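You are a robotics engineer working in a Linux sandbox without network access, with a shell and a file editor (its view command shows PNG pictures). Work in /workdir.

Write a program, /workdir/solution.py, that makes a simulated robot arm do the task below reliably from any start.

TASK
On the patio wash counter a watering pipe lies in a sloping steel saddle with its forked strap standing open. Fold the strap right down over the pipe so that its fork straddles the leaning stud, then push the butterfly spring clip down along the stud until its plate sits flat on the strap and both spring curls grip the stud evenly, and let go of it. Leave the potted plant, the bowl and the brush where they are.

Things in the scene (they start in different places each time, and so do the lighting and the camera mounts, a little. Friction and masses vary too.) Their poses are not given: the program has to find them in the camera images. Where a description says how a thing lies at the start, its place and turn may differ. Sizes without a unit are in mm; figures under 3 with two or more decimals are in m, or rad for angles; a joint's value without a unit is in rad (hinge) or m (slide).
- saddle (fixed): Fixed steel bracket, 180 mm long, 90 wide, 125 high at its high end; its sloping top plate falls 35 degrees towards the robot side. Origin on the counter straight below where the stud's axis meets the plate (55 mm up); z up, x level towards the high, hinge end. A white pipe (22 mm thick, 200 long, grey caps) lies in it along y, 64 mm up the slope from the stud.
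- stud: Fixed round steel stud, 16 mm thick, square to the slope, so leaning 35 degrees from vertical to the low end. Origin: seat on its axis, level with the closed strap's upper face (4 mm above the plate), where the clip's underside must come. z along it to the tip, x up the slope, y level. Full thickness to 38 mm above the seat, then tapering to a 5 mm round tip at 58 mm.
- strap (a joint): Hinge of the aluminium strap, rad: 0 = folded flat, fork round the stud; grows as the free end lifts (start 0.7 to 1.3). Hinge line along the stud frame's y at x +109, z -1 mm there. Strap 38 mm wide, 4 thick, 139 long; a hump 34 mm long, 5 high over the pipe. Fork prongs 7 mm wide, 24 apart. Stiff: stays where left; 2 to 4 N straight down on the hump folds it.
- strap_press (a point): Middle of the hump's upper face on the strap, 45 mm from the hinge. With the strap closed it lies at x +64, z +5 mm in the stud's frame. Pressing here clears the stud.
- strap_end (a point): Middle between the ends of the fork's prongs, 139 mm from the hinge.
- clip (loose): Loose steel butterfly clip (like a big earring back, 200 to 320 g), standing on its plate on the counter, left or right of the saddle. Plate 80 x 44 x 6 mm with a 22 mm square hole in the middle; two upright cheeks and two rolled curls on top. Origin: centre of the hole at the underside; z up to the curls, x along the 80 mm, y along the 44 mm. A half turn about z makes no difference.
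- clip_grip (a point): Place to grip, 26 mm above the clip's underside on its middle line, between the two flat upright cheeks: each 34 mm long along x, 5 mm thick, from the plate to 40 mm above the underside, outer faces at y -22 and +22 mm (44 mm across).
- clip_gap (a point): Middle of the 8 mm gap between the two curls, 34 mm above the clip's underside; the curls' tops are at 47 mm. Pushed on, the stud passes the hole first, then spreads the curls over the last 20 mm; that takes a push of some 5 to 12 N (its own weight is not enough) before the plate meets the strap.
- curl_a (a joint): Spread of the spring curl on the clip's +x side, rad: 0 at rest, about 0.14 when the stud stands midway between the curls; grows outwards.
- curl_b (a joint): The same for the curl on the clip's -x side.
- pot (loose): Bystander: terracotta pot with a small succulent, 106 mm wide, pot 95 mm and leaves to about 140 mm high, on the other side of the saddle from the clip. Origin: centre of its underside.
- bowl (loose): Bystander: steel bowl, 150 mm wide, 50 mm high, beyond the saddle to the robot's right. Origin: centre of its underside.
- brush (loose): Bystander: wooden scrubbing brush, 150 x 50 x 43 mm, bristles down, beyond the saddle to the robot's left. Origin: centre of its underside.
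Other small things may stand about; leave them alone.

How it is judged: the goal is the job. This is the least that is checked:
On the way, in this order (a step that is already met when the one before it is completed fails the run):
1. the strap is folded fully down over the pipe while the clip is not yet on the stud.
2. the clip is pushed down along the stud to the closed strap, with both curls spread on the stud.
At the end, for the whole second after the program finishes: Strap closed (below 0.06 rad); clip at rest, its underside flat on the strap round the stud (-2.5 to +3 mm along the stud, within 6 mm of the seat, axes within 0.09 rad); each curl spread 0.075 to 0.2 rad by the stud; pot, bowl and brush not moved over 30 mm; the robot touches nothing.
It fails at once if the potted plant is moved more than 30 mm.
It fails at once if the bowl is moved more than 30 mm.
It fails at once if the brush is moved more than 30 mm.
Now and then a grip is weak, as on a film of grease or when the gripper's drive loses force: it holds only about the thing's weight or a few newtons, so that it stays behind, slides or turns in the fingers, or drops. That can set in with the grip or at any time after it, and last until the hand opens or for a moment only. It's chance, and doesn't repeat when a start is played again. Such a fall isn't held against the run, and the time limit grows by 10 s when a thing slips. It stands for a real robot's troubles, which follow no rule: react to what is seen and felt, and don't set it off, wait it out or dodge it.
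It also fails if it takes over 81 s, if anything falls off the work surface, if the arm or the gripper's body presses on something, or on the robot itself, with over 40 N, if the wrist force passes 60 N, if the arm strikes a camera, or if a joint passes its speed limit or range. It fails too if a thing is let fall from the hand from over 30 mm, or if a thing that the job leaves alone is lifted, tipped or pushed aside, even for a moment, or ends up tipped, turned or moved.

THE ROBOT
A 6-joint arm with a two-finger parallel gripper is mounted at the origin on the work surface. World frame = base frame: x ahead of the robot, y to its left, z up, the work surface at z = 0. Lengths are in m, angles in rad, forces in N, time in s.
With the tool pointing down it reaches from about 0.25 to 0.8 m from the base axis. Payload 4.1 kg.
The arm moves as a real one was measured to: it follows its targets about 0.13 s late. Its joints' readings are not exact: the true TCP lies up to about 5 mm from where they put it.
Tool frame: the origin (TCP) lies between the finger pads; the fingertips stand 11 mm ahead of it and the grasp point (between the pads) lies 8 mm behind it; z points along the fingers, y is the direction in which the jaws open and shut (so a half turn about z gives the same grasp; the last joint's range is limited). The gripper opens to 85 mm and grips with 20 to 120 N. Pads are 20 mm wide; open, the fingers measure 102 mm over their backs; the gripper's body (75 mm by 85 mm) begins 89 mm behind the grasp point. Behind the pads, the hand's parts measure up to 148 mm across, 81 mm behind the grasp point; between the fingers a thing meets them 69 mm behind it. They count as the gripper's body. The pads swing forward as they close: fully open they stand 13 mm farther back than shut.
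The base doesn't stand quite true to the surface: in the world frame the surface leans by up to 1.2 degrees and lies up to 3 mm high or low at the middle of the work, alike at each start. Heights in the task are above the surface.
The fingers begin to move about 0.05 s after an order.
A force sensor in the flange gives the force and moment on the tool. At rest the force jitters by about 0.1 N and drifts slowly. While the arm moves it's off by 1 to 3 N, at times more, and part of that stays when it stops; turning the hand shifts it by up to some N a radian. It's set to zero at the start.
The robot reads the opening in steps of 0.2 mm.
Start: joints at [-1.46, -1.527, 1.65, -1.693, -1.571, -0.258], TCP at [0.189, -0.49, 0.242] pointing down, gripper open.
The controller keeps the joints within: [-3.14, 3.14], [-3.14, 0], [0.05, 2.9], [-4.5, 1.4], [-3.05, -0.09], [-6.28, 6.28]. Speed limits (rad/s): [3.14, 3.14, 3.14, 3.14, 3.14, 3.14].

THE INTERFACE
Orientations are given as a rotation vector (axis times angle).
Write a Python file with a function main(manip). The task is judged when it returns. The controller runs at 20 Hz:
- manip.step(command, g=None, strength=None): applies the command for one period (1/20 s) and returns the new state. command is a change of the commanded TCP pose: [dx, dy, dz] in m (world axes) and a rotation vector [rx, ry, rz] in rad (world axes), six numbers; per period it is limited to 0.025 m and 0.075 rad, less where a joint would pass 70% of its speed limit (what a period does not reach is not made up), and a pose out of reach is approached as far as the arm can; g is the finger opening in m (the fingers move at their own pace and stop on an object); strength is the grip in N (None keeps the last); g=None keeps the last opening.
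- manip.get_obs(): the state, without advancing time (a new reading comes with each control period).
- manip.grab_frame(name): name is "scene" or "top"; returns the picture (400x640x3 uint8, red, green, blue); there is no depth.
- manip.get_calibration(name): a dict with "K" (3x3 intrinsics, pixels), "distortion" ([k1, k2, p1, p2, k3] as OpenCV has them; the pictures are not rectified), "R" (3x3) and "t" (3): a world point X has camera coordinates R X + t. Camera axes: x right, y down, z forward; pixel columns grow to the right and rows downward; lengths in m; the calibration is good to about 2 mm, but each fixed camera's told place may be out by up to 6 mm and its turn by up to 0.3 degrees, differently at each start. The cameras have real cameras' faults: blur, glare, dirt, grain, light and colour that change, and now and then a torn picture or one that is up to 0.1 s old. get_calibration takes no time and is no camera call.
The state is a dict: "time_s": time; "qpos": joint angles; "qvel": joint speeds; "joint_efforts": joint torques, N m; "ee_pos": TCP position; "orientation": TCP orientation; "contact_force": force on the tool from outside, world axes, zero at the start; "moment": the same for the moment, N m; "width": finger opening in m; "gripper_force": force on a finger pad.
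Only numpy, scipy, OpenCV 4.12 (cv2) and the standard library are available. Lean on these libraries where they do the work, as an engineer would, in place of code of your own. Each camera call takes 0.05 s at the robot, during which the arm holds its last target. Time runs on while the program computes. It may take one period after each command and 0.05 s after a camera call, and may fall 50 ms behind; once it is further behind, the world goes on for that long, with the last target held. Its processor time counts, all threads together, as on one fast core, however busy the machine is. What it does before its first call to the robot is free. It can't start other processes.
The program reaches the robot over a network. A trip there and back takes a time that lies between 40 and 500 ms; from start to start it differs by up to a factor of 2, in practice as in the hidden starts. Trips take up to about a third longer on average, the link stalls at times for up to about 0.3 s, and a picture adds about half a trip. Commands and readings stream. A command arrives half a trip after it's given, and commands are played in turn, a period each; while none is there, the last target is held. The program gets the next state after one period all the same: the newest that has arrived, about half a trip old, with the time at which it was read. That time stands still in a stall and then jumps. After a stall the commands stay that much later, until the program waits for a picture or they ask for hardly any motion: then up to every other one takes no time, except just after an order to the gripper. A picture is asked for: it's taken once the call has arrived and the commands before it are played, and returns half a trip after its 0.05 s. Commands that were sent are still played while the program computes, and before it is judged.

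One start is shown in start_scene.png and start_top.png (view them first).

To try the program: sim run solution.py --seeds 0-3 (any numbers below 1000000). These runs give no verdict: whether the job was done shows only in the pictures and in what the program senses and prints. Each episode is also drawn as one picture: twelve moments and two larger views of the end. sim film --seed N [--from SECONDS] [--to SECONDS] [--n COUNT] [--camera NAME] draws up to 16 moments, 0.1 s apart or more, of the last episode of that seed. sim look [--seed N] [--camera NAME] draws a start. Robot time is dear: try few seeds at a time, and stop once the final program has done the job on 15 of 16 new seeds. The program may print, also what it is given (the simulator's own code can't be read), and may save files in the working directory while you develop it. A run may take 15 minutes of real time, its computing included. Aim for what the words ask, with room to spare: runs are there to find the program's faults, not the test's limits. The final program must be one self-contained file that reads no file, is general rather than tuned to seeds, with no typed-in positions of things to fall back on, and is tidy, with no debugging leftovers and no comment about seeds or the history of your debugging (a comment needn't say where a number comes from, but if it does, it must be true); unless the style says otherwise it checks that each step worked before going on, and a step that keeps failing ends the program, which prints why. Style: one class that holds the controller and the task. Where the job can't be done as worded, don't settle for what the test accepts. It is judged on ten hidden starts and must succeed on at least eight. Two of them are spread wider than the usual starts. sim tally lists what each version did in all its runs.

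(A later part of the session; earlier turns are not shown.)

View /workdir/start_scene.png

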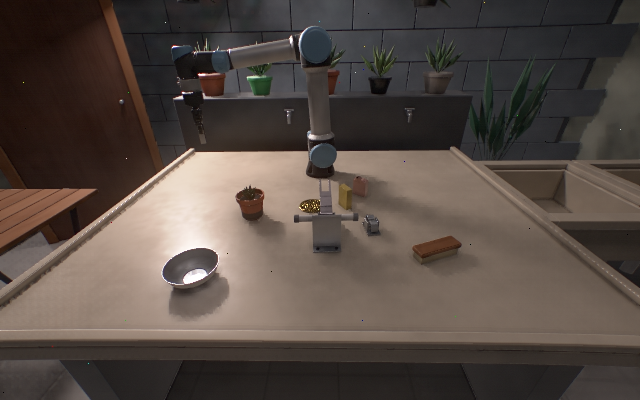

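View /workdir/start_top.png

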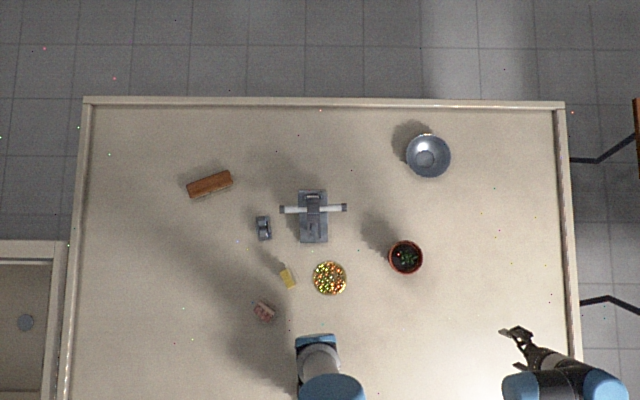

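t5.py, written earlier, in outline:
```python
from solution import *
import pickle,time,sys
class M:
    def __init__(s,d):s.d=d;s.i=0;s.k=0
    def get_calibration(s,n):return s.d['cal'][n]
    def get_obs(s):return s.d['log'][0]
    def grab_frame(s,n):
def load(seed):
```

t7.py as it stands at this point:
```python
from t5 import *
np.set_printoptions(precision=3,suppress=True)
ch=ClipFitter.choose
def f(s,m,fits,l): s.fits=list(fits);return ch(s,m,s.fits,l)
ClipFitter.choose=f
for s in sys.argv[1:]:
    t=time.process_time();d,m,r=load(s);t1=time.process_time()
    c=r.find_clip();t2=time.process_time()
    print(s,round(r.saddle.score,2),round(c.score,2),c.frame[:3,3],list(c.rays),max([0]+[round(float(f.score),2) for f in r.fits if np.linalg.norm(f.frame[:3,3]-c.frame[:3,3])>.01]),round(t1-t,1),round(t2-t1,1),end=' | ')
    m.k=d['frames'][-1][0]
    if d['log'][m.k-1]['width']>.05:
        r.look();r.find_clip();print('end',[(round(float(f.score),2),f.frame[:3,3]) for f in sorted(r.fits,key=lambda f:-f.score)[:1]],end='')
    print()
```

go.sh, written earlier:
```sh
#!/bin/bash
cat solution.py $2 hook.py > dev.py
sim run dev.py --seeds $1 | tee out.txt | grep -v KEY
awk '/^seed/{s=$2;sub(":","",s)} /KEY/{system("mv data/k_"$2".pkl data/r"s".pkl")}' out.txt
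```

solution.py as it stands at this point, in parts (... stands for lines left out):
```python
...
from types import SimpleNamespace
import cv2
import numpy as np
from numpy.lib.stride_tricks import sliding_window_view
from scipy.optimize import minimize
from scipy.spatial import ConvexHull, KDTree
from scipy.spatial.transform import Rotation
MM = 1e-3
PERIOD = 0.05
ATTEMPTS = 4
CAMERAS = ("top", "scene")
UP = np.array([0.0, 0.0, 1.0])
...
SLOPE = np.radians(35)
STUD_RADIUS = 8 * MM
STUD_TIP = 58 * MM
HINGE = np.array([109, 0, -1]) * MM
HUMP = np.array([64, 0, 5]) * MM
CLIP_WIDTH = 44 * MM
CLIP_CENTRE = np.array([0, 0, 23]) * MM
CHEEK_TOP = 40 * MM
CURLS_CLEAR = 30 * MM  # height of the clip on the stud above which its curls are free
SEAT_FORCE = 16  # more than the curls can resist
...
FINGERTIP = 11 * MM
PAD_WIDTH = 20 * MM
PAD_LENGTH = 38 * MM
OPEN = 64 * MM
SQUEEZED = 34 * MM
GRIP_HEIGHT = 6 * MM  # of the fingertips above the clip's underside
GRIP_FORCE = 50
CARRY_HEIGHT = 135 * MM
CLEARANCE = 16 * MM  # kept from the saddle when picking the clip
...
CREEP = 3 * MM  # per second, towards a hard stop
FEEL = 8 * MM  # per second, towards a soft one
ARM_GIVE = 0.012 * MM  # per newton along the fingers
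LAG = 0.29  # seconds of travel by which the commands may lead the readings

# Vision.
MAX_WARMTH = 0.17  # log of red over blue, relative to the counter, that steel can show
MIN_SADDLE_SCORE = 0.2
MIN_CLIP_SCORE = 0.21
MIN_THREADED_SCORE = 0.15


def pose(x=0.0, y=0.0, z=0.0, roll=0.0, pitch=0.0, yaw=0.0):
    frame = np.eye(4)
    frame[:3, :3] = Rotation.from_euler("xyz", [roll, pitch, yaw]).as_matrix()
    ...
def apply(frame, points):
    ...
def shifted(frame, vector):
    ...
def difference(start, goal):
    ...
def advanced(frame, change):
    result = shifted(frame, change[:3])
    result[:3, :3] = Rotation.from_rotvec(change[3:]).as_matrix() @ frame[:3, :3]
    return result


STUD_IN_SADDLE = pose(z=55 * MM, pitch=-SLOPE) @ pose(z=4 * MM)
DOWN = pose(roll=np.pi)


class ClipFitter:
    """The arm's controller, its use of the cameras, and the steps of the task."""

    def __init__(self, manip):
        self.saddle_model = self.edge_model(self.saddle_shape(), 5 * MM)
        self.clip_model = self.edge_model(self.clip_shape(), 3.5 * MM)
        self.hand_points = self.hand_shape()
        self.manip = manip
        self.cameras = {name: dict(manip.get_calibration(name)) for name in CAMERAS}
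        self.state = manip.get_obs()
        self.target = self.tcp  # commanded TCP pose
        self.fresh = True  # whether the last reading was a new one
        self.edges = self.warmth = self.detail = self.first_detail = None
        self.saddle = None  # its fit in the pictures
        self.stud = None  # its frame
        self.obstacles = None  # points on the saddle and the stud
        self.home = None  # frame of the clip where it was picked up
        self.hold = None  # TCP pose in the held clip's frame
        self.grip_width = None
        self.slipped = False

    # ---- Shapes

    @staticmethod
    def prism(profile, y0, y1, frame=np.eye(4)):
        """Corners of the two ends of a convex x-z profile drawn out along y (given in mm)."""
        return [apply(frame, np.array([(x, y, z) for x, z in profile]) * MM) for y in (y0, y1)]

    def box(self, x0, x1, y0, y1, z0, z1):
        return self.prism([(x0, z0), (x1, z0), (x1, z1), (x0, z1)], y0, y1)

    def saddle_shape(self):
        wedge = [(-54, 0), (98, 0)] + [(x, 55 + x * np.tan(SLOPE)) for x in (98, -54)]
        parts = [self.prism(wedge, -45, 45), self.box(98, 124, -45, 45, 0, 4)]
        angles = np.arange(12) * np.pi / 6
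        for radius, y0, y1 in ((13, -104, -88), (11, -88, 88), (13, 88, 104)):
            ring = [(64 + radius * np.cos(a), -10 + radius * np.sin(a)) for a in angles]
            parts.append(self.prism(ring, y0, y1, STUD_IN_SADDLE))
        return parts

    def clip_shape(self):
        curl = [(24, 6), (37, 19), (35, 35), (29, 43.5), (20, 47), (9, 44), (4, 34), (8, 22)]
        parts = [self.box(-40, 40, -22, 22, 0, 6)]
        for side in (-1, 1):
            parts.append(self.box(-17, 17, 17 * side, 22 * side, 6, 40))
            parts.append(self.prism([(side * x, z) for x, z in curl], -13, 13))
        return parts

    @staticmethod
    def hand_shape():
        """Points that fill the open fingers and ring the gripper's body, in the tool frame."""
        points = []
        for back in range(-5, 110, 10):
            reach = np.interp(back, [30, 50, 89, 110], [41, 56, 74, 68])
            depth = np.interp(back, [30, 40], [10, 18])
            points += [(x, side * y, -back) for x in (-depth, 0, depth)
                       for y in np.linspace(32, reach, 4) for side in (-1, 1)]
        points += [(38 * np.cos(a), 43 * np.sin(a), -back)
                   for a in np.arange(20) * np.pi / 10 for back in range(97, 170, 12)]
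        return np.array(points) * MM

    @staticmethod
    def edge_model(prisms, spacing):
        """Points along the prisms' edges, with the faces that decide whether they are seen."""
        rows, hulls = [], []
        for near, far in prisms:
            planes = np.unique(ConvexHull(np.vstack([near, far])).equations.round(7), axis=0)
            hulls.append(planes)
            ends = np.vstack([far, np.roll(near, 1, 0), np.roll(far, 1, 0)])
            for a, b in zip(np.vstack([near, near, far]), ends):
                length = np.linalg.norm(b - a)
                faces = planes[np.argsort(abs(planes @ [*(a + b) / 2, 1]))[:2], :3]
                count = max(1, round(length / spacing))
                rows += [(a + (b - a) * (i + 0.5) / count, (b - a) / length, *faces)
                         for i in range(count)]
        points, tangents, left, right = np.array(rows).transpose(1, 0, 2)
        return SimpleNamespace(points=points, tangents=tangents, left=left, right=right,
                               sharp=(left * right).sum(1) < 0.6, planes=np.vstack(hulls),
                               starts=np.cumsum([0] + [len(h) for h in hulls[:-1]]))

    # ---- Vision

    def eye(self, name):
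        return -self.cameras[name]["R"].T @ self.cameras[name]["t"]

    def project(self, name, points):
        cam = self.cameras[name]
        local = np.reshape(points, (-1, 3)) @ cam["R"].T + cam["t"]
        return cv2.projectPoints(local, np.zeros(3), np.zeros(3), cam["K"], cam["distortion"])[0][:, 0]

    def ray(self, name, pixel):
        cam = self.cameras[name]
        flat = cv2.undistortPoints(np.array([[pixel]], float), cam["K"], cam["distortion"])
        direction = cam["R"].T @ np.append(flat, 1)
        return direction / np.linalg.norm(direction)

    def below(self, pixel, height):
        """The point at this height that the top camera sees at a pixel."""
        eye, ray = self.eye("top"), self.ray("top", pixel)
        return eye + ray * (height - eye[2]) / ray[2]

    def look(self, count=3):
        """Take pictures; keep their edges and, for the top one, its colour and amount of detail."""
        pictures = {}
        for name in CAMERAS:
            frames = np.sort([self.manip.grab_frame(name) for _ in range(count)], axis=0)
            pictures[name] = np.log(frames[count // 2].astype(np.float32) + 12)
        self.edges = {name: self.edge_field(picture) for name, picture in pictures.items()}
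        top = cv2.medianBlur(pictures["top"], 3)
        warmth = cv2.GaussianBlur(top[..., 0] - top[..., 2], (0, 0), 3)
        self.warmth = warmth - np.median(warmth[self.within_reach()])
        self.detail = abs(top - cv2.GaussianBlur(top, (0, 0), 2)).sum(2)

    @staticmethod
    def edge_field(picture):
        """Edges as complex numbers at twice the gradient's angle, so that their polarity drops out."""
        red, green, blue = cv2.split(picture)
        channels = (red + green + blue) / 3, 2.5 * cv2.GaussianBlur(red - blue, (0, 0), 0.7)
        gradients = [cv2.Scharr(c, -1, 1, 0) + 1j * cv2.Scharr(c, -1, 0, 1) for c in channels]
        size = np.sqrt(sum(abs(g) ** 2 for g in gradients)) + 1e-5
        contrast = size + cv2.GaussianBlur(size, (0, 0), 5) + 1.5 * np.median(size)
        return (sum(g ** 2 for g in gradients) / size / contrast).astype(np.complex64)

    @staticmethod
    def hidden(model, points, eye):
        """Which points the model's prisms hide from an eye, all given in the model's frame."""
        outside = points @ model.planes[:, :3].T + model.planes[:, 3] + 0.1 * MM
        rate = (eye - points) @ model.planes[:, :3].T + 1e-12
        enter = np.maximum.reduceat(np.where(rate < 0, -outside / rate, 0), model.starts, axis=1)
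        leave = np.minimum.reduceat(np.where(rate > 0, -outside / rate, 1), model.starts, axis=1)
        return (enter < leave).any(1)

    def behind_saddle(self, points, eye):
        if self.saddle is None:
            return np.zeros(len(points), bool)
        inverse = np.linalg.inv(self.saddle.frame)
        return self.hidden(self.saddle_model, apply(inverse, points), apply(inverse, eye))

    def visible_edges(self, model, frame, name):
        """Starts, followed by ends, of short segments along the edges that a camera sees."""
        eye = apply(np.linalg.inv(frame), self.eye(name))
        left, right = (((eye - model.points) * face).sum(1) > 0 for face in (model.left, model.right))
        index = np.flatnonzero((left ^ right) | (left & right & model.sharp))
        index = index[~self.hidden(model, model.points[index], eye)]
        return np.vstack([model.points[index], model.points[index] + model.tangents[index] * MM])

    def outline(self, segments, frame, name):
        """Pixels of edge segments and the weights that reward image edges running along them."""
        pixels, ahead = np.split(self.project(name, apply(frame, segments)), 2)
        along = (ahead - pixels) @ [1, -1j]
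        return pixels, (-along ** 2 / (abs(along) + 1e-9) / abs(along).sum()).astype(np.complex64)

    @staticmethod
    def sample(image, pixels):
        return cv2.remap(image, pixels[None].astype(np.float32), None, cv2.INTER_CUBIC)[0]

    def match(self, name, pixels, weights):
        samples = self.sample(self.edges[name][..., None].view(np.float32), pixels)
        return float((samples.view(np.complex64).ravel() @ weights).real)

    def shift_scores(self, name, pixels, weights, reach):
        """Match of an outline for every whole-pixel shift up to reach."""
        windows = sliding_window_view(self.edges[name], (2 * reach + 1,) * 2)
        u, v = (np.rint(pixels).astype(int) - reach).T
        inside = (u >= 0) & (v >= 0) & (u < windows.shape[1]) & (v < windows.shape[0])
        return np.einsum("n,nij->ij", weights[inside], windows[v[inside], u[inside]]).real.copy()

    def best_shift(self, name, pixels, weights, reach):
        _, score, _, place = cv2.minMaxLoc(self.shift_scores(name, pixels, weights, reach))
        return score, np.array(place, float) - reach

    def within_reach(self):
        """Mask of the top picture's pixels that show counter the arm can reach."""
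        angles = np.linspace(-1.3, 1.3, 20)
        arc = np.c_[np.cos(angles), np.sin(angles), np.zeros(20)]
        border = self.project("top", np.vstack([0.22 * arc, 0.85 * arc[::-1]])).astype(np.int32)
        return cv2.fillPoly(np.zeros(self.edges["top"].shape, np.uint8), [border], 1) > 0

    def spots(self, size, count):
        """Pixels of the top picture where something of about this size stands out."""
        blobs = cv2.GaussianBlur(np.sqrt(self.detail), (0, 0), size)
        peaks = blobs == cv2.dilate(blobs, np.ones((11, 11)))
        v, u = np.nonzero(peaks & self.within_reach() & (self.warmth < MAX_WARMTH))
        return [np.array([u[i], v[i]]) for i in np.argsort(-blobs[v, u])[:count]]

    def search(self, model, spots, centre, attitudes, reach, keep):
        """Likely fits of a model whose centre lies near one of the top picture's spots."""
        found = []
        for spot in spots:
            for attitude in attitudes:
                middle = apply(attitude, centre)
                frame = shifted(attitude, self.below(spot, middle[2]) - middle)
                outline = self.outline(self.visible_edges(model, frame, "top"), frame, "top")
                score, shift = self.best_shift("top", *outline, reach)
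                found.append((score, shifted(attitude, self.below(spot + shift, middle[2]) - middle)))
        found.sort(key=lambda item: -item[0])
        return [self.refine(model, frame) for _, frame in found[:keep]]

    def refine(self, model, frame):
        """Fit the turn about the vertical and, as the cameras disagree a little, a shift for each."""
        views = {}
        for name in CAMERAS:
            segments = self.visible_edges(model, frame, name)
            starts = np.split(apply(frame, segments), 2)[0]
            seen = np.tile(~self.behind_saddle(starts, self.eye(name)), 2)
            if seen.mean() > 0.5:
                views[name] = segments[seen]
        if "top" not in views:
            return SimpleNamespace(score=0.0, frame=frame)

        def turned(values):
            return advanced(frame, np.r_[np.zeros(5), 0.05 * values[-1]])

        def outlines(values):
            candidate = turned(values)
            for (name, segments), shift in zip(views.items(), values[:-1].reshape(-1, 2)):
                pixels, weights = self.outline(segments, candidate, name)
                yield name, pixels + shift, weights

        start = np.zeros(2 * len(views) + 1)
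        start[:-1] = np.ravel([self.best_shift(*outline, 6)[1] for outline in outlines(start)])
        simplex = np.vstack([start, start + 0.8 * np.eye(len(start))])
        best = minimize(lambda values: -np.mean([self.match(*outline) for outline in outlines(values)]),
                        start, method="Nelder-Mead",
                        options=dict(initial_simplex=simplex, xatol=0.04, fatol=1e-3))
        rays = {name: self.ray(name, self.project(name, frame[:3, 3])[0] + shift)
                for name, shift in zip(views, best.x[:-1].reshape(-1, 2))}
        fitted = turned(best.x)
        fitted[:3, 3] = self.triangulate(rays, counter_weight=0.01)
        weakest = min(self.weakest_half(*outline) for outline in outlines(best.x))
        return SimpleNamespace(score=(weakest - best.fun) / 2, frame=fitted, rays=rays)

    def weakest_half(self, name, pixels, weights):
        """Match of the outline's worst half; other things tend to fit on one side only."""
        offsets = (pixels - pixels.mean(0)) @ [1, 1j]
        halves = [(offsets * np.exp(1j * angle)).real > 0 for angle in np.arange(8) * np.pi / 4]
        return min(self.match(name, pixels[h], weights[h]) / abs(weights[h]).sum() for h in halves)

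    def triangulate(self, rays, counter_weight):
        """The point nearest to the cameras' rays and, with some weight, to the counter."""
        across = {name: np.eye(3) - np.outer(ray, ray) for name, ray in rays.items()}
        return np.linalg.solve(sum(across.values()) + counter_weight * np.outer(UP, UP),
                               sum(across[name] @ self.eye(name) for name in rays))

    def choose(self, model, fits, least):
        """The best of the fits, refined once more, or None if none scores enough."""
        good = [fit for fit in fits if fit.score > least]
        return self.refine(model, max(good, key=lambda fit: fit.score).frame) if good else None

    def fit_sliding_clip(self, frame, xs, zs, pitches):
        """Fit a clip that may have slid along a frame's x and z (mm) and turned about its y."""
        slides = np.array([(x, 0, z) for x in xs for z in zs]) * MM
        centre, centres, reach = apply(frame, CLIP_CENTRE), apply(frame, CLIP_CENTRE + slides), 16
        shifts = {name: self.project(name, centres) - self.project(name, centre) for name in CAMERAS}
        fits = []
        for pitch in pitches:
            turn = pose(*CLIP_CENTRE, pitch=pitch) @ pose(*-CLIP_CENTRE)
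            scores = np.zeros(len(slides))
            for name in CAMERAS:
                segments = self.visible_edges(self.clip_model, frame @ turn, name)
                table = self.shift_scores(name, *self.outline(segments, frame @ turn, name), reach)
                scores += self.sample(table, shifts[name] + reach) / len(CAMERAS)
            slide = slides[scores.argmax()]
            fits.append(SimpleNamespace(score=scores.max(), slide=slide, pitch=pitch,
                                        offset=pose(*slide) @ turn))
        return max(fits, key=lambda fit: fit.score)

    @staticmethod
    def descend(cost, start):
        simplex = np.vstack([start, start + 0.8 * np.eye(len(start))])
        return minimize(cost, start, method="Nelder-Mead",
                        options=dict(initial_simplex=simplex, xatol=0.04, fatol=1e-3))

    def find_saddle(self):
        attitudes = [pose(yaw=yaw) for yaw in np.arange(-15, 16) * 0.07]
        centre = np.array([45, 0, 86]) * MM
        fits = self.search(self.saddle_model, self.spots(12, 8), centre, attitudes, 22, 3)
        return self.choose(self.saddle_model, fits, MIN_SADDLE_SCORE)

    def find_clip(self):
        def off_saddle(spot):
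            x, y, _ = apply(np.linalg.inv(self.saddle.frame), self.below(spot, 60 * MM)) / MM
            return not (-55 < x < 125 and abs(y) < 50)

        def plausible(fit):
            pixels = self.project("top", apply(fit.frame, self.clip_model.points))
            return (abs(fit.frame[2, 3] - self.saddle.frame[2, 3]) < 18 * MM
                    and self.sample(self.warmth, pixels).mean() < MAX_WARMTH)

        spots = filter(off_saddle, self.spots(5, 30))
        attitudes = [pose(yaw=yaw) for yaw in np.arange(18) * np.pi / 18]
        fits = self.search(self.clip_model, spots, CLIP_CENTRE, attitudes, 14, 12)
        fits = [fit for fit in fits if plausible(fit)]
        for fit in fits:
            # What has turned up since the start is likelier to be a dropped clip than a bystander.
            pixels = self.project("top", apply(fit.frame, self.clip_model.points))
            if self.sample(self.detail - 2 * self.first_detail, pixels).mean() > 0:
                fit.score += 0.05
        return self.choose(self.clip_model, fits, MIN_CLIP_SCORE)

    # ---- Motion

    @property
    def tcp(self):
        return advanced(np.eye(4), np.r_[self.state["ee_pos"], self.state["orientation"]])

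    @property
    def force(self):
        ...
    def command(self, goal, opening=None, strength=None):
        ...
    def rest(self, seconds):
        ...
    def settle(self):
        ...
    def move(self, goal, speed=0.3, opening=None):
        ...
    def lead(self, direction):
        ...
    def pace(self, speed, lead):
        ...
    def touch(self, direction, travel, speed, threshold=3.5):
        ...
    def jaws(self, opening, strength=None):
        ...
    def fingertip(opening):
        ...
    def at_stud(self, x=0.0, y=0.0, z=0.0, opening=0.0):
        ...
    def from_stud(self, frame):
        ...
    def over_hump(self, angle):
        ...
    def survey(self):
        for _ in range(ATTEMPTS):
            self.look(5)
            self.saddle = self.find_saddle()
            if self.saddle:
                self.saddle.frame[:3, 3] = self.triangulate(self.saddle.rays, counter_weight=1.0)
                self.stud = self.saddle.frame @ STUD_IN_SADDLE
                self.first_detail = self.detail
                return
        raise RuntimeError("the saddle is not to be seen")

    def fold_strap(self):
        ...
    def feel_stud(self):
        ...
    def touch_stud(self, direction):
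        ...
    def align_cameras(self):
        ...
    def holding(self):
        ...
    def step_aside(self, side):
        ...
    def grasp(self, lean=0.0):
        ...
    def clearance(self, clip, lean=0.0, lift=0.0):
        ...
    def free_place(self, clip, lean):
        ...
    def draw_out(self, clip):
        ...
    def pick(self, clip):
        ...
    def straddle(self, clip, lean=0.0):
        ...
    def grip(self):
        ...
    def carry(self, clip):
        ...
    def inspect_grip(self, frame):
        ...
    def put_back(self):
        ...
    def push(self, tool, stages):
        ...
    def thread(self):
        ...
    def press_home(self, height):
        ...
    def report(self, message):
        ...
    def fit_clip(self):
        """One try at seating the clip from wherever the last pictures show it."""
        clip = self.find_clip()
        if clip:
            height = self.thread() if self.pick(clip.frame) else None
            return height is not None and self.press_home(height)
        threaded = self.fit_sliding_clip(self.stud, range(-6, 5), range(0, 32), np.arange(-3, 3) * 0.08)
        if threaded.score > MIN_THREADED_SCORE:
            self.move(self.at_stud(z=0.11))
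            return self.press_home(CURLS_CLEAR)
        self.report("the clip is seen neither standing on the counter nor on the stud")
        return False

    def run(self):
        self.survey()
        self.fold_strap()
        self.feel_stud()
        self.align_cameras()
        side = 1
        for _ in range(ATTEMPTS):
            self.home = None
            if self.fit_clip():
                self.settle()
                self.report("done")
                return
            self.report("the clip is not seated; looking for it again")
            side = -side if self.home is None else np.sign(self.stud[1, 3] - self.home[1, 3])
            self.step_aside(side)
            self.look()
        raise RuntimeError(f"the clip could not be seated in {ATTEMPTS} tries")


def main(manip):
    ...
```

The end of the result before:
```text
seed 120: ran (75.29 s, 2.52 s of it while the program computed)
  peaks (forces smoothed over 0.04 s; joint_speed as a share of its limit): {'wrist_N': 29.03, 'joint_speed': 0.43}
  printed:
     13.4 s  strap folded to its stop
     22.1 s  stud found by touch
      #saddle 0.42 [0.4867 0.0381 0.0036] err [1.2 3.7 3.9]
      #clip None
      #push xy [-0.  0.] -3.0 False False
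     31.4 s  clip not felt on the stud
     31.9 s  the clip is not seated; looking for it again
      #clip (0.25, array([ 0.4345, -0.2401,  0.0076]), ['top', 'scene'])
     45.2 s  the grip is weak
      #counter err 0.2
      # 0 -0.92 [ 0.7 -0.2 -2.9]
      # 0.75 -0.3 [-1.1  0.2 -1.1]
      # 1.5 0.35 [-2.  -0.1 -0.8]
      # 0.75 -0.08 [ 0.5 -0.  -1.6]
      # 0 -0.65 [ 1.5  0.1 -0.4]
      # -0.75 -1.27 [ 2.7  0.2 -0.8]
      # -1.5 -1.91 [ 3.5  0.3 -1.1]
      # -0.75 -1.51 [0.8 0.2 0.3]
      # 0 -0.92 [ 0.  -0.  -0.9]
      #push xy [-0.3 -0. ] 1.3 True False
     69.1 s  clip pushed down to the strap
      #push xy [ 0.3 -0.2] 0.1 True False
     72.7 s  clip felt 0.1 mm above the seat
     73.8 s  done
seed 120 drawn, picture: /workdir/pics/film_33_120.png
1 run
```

```bash
cd /workdir; cat > t11.py <<'E'
from t5 import *
np.set_printoptions(precision=3,suppress=True)
d,m,r=load(120);ks=sorted({f[0] for f in d['frames']});m.k=ks[1];r.look();c=r.find_clip();a=draw(r,m,c.frame,c.frame[:3,3])
m.k=0;r.look(5);f=r.refine(r.clip_model,c.frame);print(c.score,f.score,f.frame[:3,3])
sp=np.array(r.spots(5,99));e=abs(sp-r.project('top',apply(c.frame,CLIP_CENTRE))).max(1);print(e.argmin(),e.min(),len(sp))
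se=r.search
def s2(*a):
    F=se(*a);print([(round(float(f.score),2),f.frame[:3,3]) for f in F]);return F
r.search=s2;r.find_clip()
cv2.imwrite('pics/a.jpg',np.hstack([draw(r,m,c.frame,c.frame[:3,3]),a]))
E
python3 t11.py
```

View /workdir/pics/a.jpg

```text
0.2512866035103798 0.23326661810278893 [ 0.434 -0.24   0.007]
7 2.156184330823237 67
[(0.22, array([0.669, 0.286, 0.005])), (0.22, array([0.669, 0.286, 0.005])), (0.12, array([0.342, 0.106, 0.003])), (0.16, array([0.415, 0.241, 0.008])), (0.14, array([0.343, 0.106, 0.003])), (0.22, array([0.669, 0.286, 0.004])), (0.22, array([0.67 , 0.286, 0.004])), (0.22, array([0.669, 0.286, 0.004])), (0.16, array([ 0.644, -0.37 , -0.022])), (0.16, array([0.418, 0.239, 0.011])), (0.22, array([0.67 , 0.286, 0.005])), (0.09, array([ 0.733, -0.313,  0.   ]))]
```

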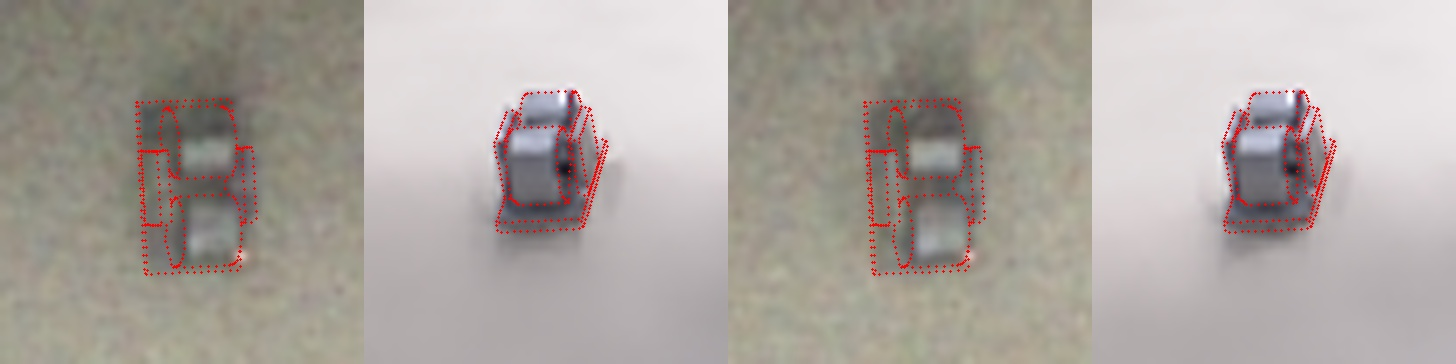

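```bash
cd /workdir; python3 - <<'E'
s=open('solution.py').read()
def sub(a,b,new):
    global s
    i=s.index(a);j=s.index(b,i);s=s[:i]+new+s[j:]
def rep(a,b):
    global s
    assert a in s,a
    s=s.replace(a,b)
sub('    def search(','    def refine(','''    def rough_fit(self, model, frame, name, reach):
        outline = self.outline(self.visible_edges(model, frame, name), frame, name)
        return self.best_shift(name, *outline, reach)

    def search(self, model, spots, centre, yaws, reach, keep):
        """Likely fits of a model that stands on the counter with its centre near one of the spots."""
        found = []
        for spot in spots:
            for yaw in yaws:
                attitude = pose(yaw=yaw) @ pose(*-centre)
                frame = shifted(attitude, self.below(spot, centre[2]))
                score, shift = self.rough_fit(model, frame, "top", reach)
                found.append((score, yaw, shifted(attitude, self.below(spot + shift, centre[2]))))
        distinct = []
        for score, yaw, frame in sorted(found, key=lambda item: -item[0])[:12 * keep]:
            if all(np.linalg.norm(frame[:3, 3] - other[:3, 3]) > 20 * MM or abs(np.sin(yaw - turn)) > 0.25
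                   for _, turn, other in distinct):
                both = (score + self.rough_fit(model, frame, "scene", 6)[0]) / 2
                distinct.append((max(score, both), yaw, frame))
        distinct.sort(key=lambda item: -item[0])
        return [self.refine(model, frame) for _, _, frame in distinct[:keep]]

''')
rep('        attitudes = [pose(yaw=yaw) for yaw in np.arange(-15, 16) * 0.07]\n','        yaws = np.arange(-15, 16) * 0.07\n')
rep('        attitudes = [pose(yaw=yaw) for yaw in np.arange(18) * np.pi / 18]\n','        yaws = np.arange(18) * np.pi / 18\n')
rep('attitudes, 22, 3','yaws, 22, 3');rep('attitudes, 14, 12','yaws, 14, 18')
rep('''        return self.choose(self.clip_model, fits, MIN_CLIP_SCORE)''','''        # A clip that has not been handled must be standing somewhere, so a fainter fit will do.
        return self.choose(self.clip_model, fits, MIN_CLIP_SCORE - (0.02 if self.home is None else 0))''')
sub('        threaded = self.fit_sliding','            self.move(self.at_stud(z=0.11))','        if self.home is not None and self.seen_on_stud():\n')
rep('    # ---- Motion','''    def seen_on_stud(self):
        fit = self.fit_sliding_clip(self.stud, range(-6, 5), range(32), np.arange(-3, 3) * 0.08)
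        return fit.score > MIN_THREADED_SCORE

    # ---- Motion''')
rep('''        side = 1
        for _ in range(ATTEMPTS):
            self.home = None
''','''        for attempt in range(ATTEMPTS):
''')
rep('''            side = -side if self.home is None else np.sign(self.stud[1, 3] - self.home[1, 3])
            self.step_aside(side)
''','''            away = (-1) ** attempt if self.home is None else np.sign(self.stud[1, 3] - self.home[1, 3])
            self.step_aside(away)
''')
open('solution.py','w').write(s)
E
sed -i 's/r.look();r.find_clip();print(.end./r.look();r.find_clip();print("end"/' t7.py
OMP_NUM_THREADS=1 python3 t7.py $(seq 0 20) 115 120 139
```

```text
0 0.3 0.26 [ 0.512  0.322 -0.002] ['top', 'scene'] 0.13 0.7 1.2 | 
1 0.43 0.34 [ 0.431 -0.302  0.005] ['top', 'scene'] 0.18 0.7 1.2 | 
2 0.38 0.29 [ 0.453 -0.217  0.005] ['top', 'scene'] 0.11 0.7 1.3 | end [(0.12, array([ 0.128, -0.277, -0.008]))]
3 0.43 0.28 [ 0.438  0.333 -0.002] ['top', 'scene'] 0.15 0.7 1.3 | 
4 0.36 0.33 [0.445 0.4   0.002] ['top', 'scene'] 0.17 0.7 1.3 | 
5 0.38 0.24 [0.38  0.355 0.002] ['top', 'scene'] 0.16 0.7 1.3 | end [(0.13, array([ 0.646, -0.266,  0.008]))]
6 0.36 0.25 [ 0.413 -0.287  0.006] ['top', 'scene'] 0.14 0.7 1.2 | end [(0.15, array([0.356, 0.109, 0.016]))]
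7 0.42 0.34 [ 0.442 -0.185  0.008] ['top', 'scene'] 0.15 0.7 1.3 | end [(0.15, array([0.429, 0.227, 0.01 ]))]
8 0.38 0.3 [ 0.416  0.239 -0.001] ['top', 'scene'] 0.17 0.7 1.4 | end [(0.2, array([ 0.771, -0.297,  0.003]))]
9 0.37 0.32 [ 0.493 -0.26   0.002] ['top', 'scene'] 0.16 0.6 1.3 | end [(0.16, array([0.416, 0.28 , 0.005]))]
10 0.39 0.32 [0.376 0.31  0.001] ['top', 'scene'] 0.16 0.7 1.3 | end [(0.16, array([ 0.657, -0.302,  0.006]))]
11 0.37 0.27 [0.408 0.306 0.003] ['top', 'scene'] 0.15 0.6 1.3 | end [(0.2, array([0.341, 0.109, 0.009]))]
12 0.46 0.27 [ 0.56  -0.33   0.007] ['top', 'scene'] 0.17 0.7 1.2 | end [(0.17, array([ 0.689, -0.359,  0.018]))]
13 0.39 0.27 [ 0.499  0.39  -0.003] ['top', 'scene'] 0.18 0.6 1.2 | end [(0.16, array([ 0.663, -0.312,  0.013]))]
14 0.33 0.28 [ 0.569 -0.188  0.003] ['top', 'scene'] 0.16 0.6 1.1 | end [(0.13, array([0.419, 0.27 , 0.002]))]
15 0.4 0.27 [0.449 0.226 0.   ] ['top', 'scene'] 0.18 0.6 1.2 | end [(0.17, array([ 0.627, -0.359,  0.009]))]
16 0.4 0.32 [ 0.531 -0.316  0.005] ['top', 'scene'] 0.16 0.5 1.2 | end [(0.15, array([0.435, 0.318, 0.01 ]))]
17 0.43 0.27 [ 0.396 -0.361  0.006] ['top', 'scene'] 0.18 0.7 1.4 | end [(0.23, array([ 0.679, -0.382,  0.008]))]
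18 0.41 0.26 [ 0.397 -0.271  0.006] ['top', 'scene'] 0.17 0.7 1.4 | 
19 0.38 0.3 [ 0.465 -0.128  0.005] ['top', 'scene'] 0.18 0.7 1.3 | 
20 0.47 0.26 [ 0.396 -0.159  0.005] ['top', 'scene'] 0.17 0.8 1.4 | end [(0.2, array([ 0.748, -0.27 ,  0.002]))]
115 0.36 0.24 [ 0.521  0.218 -0.002] ['top', 'scene'] 0.16 0.8 1.5 | end [(0.17, array([ 0.424, -0.347,  0.012]))]
120 0.42 0.23 [ 0.434 -0.24   0.007] ['top', 'scene'] 0.18 0.8 1.4 | 
139 0.36 0.25 [ 0.489  0.179 -0.003] ['top', 'scene'] 0.14 0.8 1.3 | end [(0.16, array([ 0.452, -0.361,  0.012]))]
```

```bash
cd /workdir; python3 - <<'E'
s=open('solution.py').read()
i=s.index('        def plausible(fit)');j=s.index('    def seen_on_stud')
s=s[:i]+'''        spots = filter(off_saddle, self.spots(5, 30))
        yaws = np.arange(18) * np.pi / 18
        fits = self.search(self.clip_model, spots, CLIP_CENTRE, yaws, 14, 18)
        return self.choose(self.clip_model, filter(self.may_be_clip, fits), MIN_CLIP_SCORE)

    def may_be_clip(self, fit):
        """Steel at the counter's height; once handled, new in the picture or where it was taken from."""
        pixels = self.project("top", apply(fit.frame, self.clip_model.points))
        expected = (self.home is None or np.linalg.norm(fit.frame[:3, 3] - self.home[:3, 3]) < 60 * MM
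                    or self.sample(self.detail - 1.7 * self.first_detail, pixels).mean() > 0)
        return (expected and abs(fit.frame[2, 3] - self.saddle.frame[2, 3]) < 18 * MM
                and self.sample(self.warmth, pixels).mean() < MAX_WARMTH)

'''+s[j:]
s=s.replace('MIN_CLIP_SCORE = 0.21','MIN_CLIP_SCORE = 0.19')
open('solution.py','w').write(s)
E
cat > t12.py <<'E'
from t5 import *
np.set_printoptions(precision=3,suppress=True)
for s in sys.argv[1:]:
    d,m,r=load(s);r.home=r.find_clip().frame;print(s,end=' ')
    for m.k in sorted({f[0] for f in d['frames']})[1:]:
        if d['log'][m.k-1]['width']>.05:
            r.look();c=r.find_clip();print(round(d['log'][m.k-1]['time_s']),c and (round(float(c.score),2),c.frame[:3,3]),r.seen_on_stud(),end=' | ')
    print()
E
OMP_NUM_THREADS=1 python3 t12.py 4 8 11 13 15 16 17 18 19 20; md5sum solution.py; ./go.sh 200-205 | grep -v drawn
```

```text
4 31 (0.33, array([0.445, 0.396, 0.002])) True | 
8 46 None True | 
11 22 (0.28, array([0.409, 0.306, 0.003])) False | 55 None True | 
13 37 (0.19, array([ 0.489,  0.156, -0.   ])) False | 66 None True | 
15 35 None True | 48 None True | 
16 31 (0.25, array([ 0.296, -0.127,  0.006])) True | 59 None True | 
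17 50 None True | 
18 44 (0.28, array([ 0.389, -0.271,  0.005])) False | 
19 44 (0.32, array([ 0.461, -0.119,  0.005])) True | 
20 52 None True | 
52f2c8abafc00a9b2f2bf16d44472d76  solution.py
seed 200: ran (58.48 s, 2.17 s of it while the program computed)
  peaks (forces smoothed over 0.04 s; joint_speed as a share of its limit): {'wrist_N': 27.91, 'joint_speed': 0.46}
  printed:
     14.0 s  strap folded to its stop
     22.5 s  stud found by touch
      #saddle 0.42 [0.4835 0.0126 0.004 ] err [4.1 2.4 2.3]
      #clip (0.25, array([ 0.4965, -0.3942,  0.0061]), ['top', 'scene'])
      #counter err 3.5
      #push xy [-2.1  0.1] 1.2 True False
     47.5 s  clip pushed down to the strap
      #push xy [0.3 0. ] -0.2 True False
     51.5 s  clip felt -0.2 mm above the seat
     52.6 s  done
seed 201: ran (55.07 s, 2.24 s of it while the program computed)
  peaks (forces smoothed over 0.04 s; joint_speed as a share of its limit): {'wrist_N': 34.24, 'joint_speed': 0.43}
  printed:
     13.5 s  strap folded to its stop
     21.2 s  stud found by touch
      #saddle 0.42 [0.4722 0.0315 0.0036] err [ 1.1 -3.5  2.7]
      #clip (0.26, array([ 0.5775, -0.2032,  0.0038]), ['top', 'scene'])
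      #counter err 2.2
      #push xy [-0.5 -0.1] 1.1 True False
     44.7 s  clip pushed down to the strap
      #push xy [ 0.4 -0.2] 0.0 True False
     48.3 s  clip felt 0.0 mm above the seat
     49.4 s  done
seed 202: ran (53.23 s, 2.2 s of it while the program computed)
  peaks (forces smoothed over 0.04 s; joint_speed as a share of its limit): {'wrist_N': 31.33, 'joint_speed': 0.45}
  printed:
     12.6 s  strap folded to its stop
     20.7 s  stud found by touch
      #saddle 0.34 [0.4727 0.1088 0.0028] err [-0.2  1.1  4.5]
      #clip (0.28, array([ 0.4824, -0.3142,  0.0055]), ['top', 'scene'])
      #counter err 3.0
      #push xy [-1.5  0. ] 1.4 True False
     43.8 s  clip pushed down to the strap
      #push xy [ 0.4 -0.1] 0.1 True False
     47.2 s  clip felt 0.1 mm above the seat
     48.2 s  done
seed 203: ran (51.23 s, 5.92 s of it while the program computed)
  peaks (forces smoothed over 0.04 s; joint_speed as a share of its limit): {'wrist_N': 22.49, 'joint_speed': 0.47}
  printed:
     12.8 s  strap folded to its stop
     20.3 s  stud found by touch
      #saddle 0.41 [0.5711 0.0507 0.0029] err [ 2.9 -2.7  3.8]
      #clip None
     20.3 s  the clip is seen neither standing on the counter nor on the stud
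     20.3 s  the clip is not seated; looking for it again
      #clip None
     24.7 s  the clip is seen neither standing on the counter nor on the stud
     24.7 s  the clip is not seated; looking for it again
      #clip None
     30.9 s  the clip is seen neither standing on the counter nor on the stud
     30.9 s  the clip is not seated; looking for it again
      #clip None
     37.3 s  the clip is seen neither standing on the counter nor on the stud
     37.3 s  the clip is not seated; looking for it again
     43.7 s  giving up: the clip could not be seated in 4 tries
seed 204: ran (53.17 s, 1.88 s of it while the program computed)
  peaks (forces smoothed over 0.04 s; joint_speed as a share of its limit): {'wrist_N': 23.59, 'joint_speed': 0.47}
  printed:
     12.2 s  strap folded to its stop
     20.8 s  stud found by touch
      #saddle 0.46 [ 0.6083 -0.0046  0.0034] err [-1.3  1.2  5. ]
      #clip (0.24, array([ 0.4479, -0.2312,  0.0072]), ['top', 'scene'])
      #counter err 0.2
      #push xy [1.8 0.1] 1.1 True False
     43.0 s  clip pushed down to the strap
      #push xy [0.4 0. ] -0.0 True False
     46.5 s  clip felt -0.0 mm above the seat
     47.5 s  done
seed 205: ran (54.6 s, 1.95 s of it while the program computed)
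  peaks (forces smoothed over 0.04 s; joint_speed as a share of its limit): {'wrist_N': 23.34, 'joint_speed': 0.47}
  printed:
     13.8 s  strap folded to its stop
     21.7 s  stud found by touch
      #saddle 0.41 [ 0.6287 -0.0518  0.0038] err [ 1.5 -1.2  1.2]
      #clip (0.26, array([ 0.4693, -0.1311,  0.0068]), ['top', 'scene'])
      #counter err -0.9
      #push xy [-1.4  0. ] 1.0 True False
     43.7 s  clip pushed down to the strap
      #push xy [ 0.5 -0. ] -0.0 True False
     47.5 s  clip felt -0.0 mm above the seat
     48.5 s  done
6 run
```

```bash
cd /workdir; cat > t11.py <<'E'
from t5 import *
np.set_printoptions(precision=3,suppress=True)
d,m,r=load(203)
se=r.search
def s2(*a):
    F=se(*a);print([(round(float(f.score),2),f.frame[:3,3],bool(r.may_be_clip(f))) for f in sorted(F,key=lambda f:-f.score)[:4]]);r.F=F;return F
r.search=s2
for m.k in sorted({f[0] for f in d['frames']})[:3]: r.look();r.find_clip()
m.k=0;r.look();im=m.grab_frame('top')[...,::-1].copy()
for p in r.spots(5,30):cv2.circle(im,tuple(map(int,p)),1,(0,0,255))
cv2.imwrite('pics/a.jpg',cv2.resize(np.hstack([im[130:330,160:480],m.grab_frame('scene')[110:310,160:480,::-1]]),None,fx=2.4,fy=2.4,interpolation=cv2.INTER_CUBIC))
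E
python3 t11.py
```

View /workdir/pics/a.jpg

```text
[(0.17, array([ 0.431,  0.267, -0.   ]), False), (0.17, array([ 0.568, -0.018,  0.   ]), True), (0.16, array([ 0.635, -0.299,  0.011]), True), (0.15, array([ 0.648, -0.329,  0.003]), True)]
[(0.16, array([ 0.634, -0.297,  0.011]), True), (0.15, array([ 0.647, -0.328,  0.004]), True), (0.14, array([ 0.631, -0.276,  0.014]), True), (0.12, array([ 0.134,  0.273, -0.048]), False)]
[(0.17, array([ 0.262,  0.117, -0.037]), False), (0.16, array([ 0.633, -0.294,  0.012]), True), (0.15, array([ 0.647, -0.328,  0.003]), True), (0.15, array([ 0.631, -0.272,  0.013]), True)]
```

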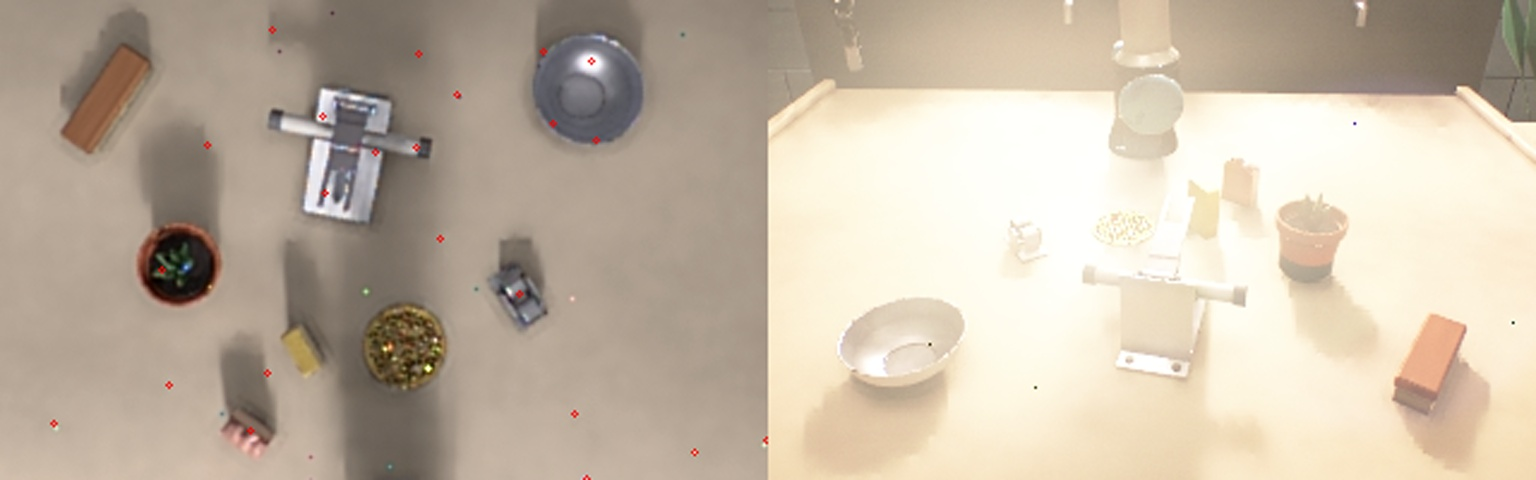

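```bash
cd /workdir; cat > t13.py <<'E'
from t5 import *
np.set_printoptions(precision=2,suppress=True,linewidth=200)
def feats(r,f):
    out=[]
    for n in CAMERAS:
        if n not in f.rays: out+=[np.nan]*2;continue
        px,w=r.outline(r.visible_edges(r.clip_model,f.frame,n),f.frame,n)
        px=px+r.project(n,r.eye(n)+f.rays[n])-r.project(n,f.frame[:3,3])
        out+=[(r.match(n,px,w)+r.weakest_half(n,px,w))/2, r.sample((r.manip.grab_frame(n).mean(2)>245).astype('f4'),px).mean()]
    px=r.project('top',apply(f.frame,r.clip_model.points))
    m=cv2.fillConvexPoly(np.zeros(r.detail.shape,'u1'),cv2.convexHull(np.rint(px).astype('i4')),1)
    D=cv2.distanceTransform(1-m,cv2.DIST_L2,3)
    return np.array(out+[r.detail[(D>2)&(D<8)].mean()/r.detail[D==0].mean(),r.warmth[D==0].mean()])
for s in sys.argv[1:]:
    d,m,r=load(s);L=d['log'];se=r.search
    def s2(*a):r.F=se(*a);return r.F
    r.search=s2;r.find_clip()
    J=[o['ee_pos'] for o in L if 'touch' in o['where'] and o['ee_pos'][2]<.04];p=J[0][:2] if J else np.array([.42,-.185])
    F=[f for f in r.F if f.score]
    T=max([f for f in F if np.linalg.norm(f.frame[:2,3]-p)<.03],key=lambda f:f.score)
    N=sorted([f for f in F if np.linalg.norm(f.frame[:2,3]-p)>.04 and r.may_be_clip(f)],key=lambda f:-feats(r,f)[0]+.2*feats(r,f)[4])
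    print(s,feats(r,T),T.frame[2,3].round(3),*[(feats(r,f),f.frame[:2,3]) for f in N[:1]])
E
OMP_NUM_THREADS=1 python3 t13.py $(seq 0 20) 115 120 139 $(seq 200 205) | sed 's/array//g'
```

```text
0 [ 0.31  0.    0.24  0.    0.23 -0.06] -0.002 (([0.2 , 0.  , 0.04, 0.  , 0.24, 0.09], dtype=float32), ([0.24, 0.18]))
1 [ 0.34  0.    0.34  0.    0.16 -0.13] 0.005 (([0.28, 0.  , 0.1 , 0.  , 0.34, 0.18], dtype=float32), ([0.35, 0.11]))
2 [ 0.29  0.    0.28  0.    0.2  -0.09] 0.004 (([0.16, 0.  , 0.07, 0.  , 0.4 , 0.17], dtype=float32), ([0.47, 0.24]))
3 [ 0.31  0.    0.28  0.    0.13 -0.09] -0.002 (([ 0.21,  0.  ,  0.14, -0.  ,  0.55, -0.14], dtype=float32), ([ 0.68, -0.34]))
4 [ 0.34  0.    0.33  0.    0.14 -0.1 ] 0.002 (([0.19, 0.  , 0.14, 0.  , 0.47, 0.09], dtype=float32), ([ 0.47, -0.25]))
5 [ 0.29  0.    0.22  0.06  0.24 -0.08] 0.001 (([0.26, 0.  , 0.09, 0.  , 0.51, 0.16], dtype=float32), ([0.35, 0.11]))
6 [ 0.28  0.    0.23  0.16  0.13 -0.1 ] 0.007 (([ 0.14,  0.  , -0.05,  0.  ,  0.4 ,  0.08], dtype=float32), ([0.48, 0.23]))
7 [ 0.34  0.    0.35 -0.    0.1  -0.1 ] 0.008 (([0.16, 0.  , 0.13, 0.  , 0.44, 0.13], dtype=float32), ([0.46, 0.22]))
8 [ 0.33  0.    0.17  0.05  0.09 -0.14] -0.002 (([0.16, 0.  , 0.06, 0.03, 0.25, 0.08], dtype=float32), ([0.23, 0.18]))
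9 [ 0.32  0.    0.34  0.    0.12 -0.05] 0.002 (([0.23, 0.  , 0.07, 0.  , 0.43, 0.15], dtype=float32), ([0.36, 0.11]))
10 [ 0.36  0.    0.31  0.    0.13 -0.14] 0.001 (([ 0.22,  0.  ,  0.15,  0.  ,  0.71, -0.22], dtype=float32), ([ 0.65, -0.28]))
11 [ 0.28  0.33  0.27  0.04  0.1  -0.04] 0.003 (([0.23, 0.35, 0.11, 0.  , 0.47, 0.04], dtype=float32), ([0.35, 0.11]))
12 [ 0.27 -0.    0.28  0.    0.08 -0.1 ] 0.006 (([ 0.16,  0.  ,  0.11,  0.  ,  0.59, -0.15], dtype=float32), ([ 0.66, -0.32]))
13 [ 0.28  0.    0.27  0.16  0.21 -0.1 ] -0.003 (([0.22, 0.  , 0.04, 0.02, 0.51, 0.13], dtype=float32), ([0.34, 0.11]))
14 [ 0.33 -0.    0.26  0.    0.12 -0.11] 0.003 (([0.26, 0.  , 0.1 , 0.  , 0.42, 0.16], dtype=float32), ([0.35, 0.11]))
15 [ 0.27  0.    0.26  0.    0.19 -0.1 ] -0.0 (([0.16, 0.  , 0.05, 0.  , 0.33, 0.08], dtype=float32), ([0.23, 0.19]))
16 [ 0.32  0.    0.33  0.    0.11 -0.08] 0.005 (([0.21, 0.  , 0.12, 0.  , 0.51, 0.18], dtype=float32), ([0.34, 0.11]))
17 [ 0.27  0.    0.29  0.02  0.16 -0.06] 0.007 (([0.17, 0.  , 0.16, 0.  , 0.56, 0.13], dtype=float32), ([0.42, 0.24]))
18 [ 0.24  0.01  0.32  0.    0.1  -0.08] 0.006 (([0.25, 0.  , 0.08, 0.  , 0.4 , 0.19], dtype=float32), ([0.35, 0.11]))
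19 [ 0.31  0.    0.31  0.01  0.09 -0.09] 0.005 (([ 0.22,  0.  ,  0.12, -0.  ,  0.58, -0.13], dtype=float32), ([ 0.69, -0.32]))
20 [ 0.29  0.    0.25 -0.    0.18 -0.13] 0.005 (([0.2 , 0.  , 0.13, 0.  , 0.57, 0.05], dtype=float32), ([0.43, 0.21]))
115 [ 0.23  0.    0.25  0.04  0.36 -0.09] -0.002 (([0.18, 0.  , 0.15, 0.  , 0.6 , 0.04], dtype=float32), ([ 0.42, -0.35]))
120 [ 0.21  0.    0.3   0.    0.15 -0.07] 0.007 (([0.23, 0.  , 0.11, 0.01, 0.45, 0.17], dtype=float32), ([0.34, 0.11]))
139 [ 0.36  0.    0.22  0.    0.14 -0.07] -0.003 (([0.2 , 0.  , 0.07, 0.  , 0.26, 0.08], dtype=float32), ([0.24, 0.18]))
200 [ 0.25  0.    0.29  0.    0.08 -0.07] 0.007 (([0.27, 0.  , 0.07, 0.  , 0.37, 0.18], dtype=float32), ([0.35, 0.11]))
201 [ 0.28  0.    0.24 -0.    0.17 -0.1 ] 0.004 (([0.19, 0.  , 0.1 , 0.  , 0.33, 0.08], dtype=float32), ([0.24, 0.18]))
202 [ 0.28  0.    0.29  0.    0.12 -0.1 ] 0.006 (([0.12, 0.  , 0.06, 0.  , 0.5 , 0.17], dtype=float32), ([0.42, 0.25]))
203 [ 0.28  0.    0.07  0.38  0.21 -0.12] 0.006 (([0.27, 0.  , 0.06, 0.49, 0.35, 0.17], dtype=float32), ([0.34, 0.1 ]))
204 [ 0.27  0.    0.24  0.    0.14 -0.1 ] 0.008 (([0.15, 0.  , 0.11, 0.  , 0.48, 0.14], dtype=float32), ([0.46, 0.22]))
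205 [ 0.36  0.    0.23  0.03  0.12 -0.11] 0.008 (([0.25, 0.  , 0.11, 0.07, 0.52, 0.17], dtype=float32), ([0.34, 0.11]))
```

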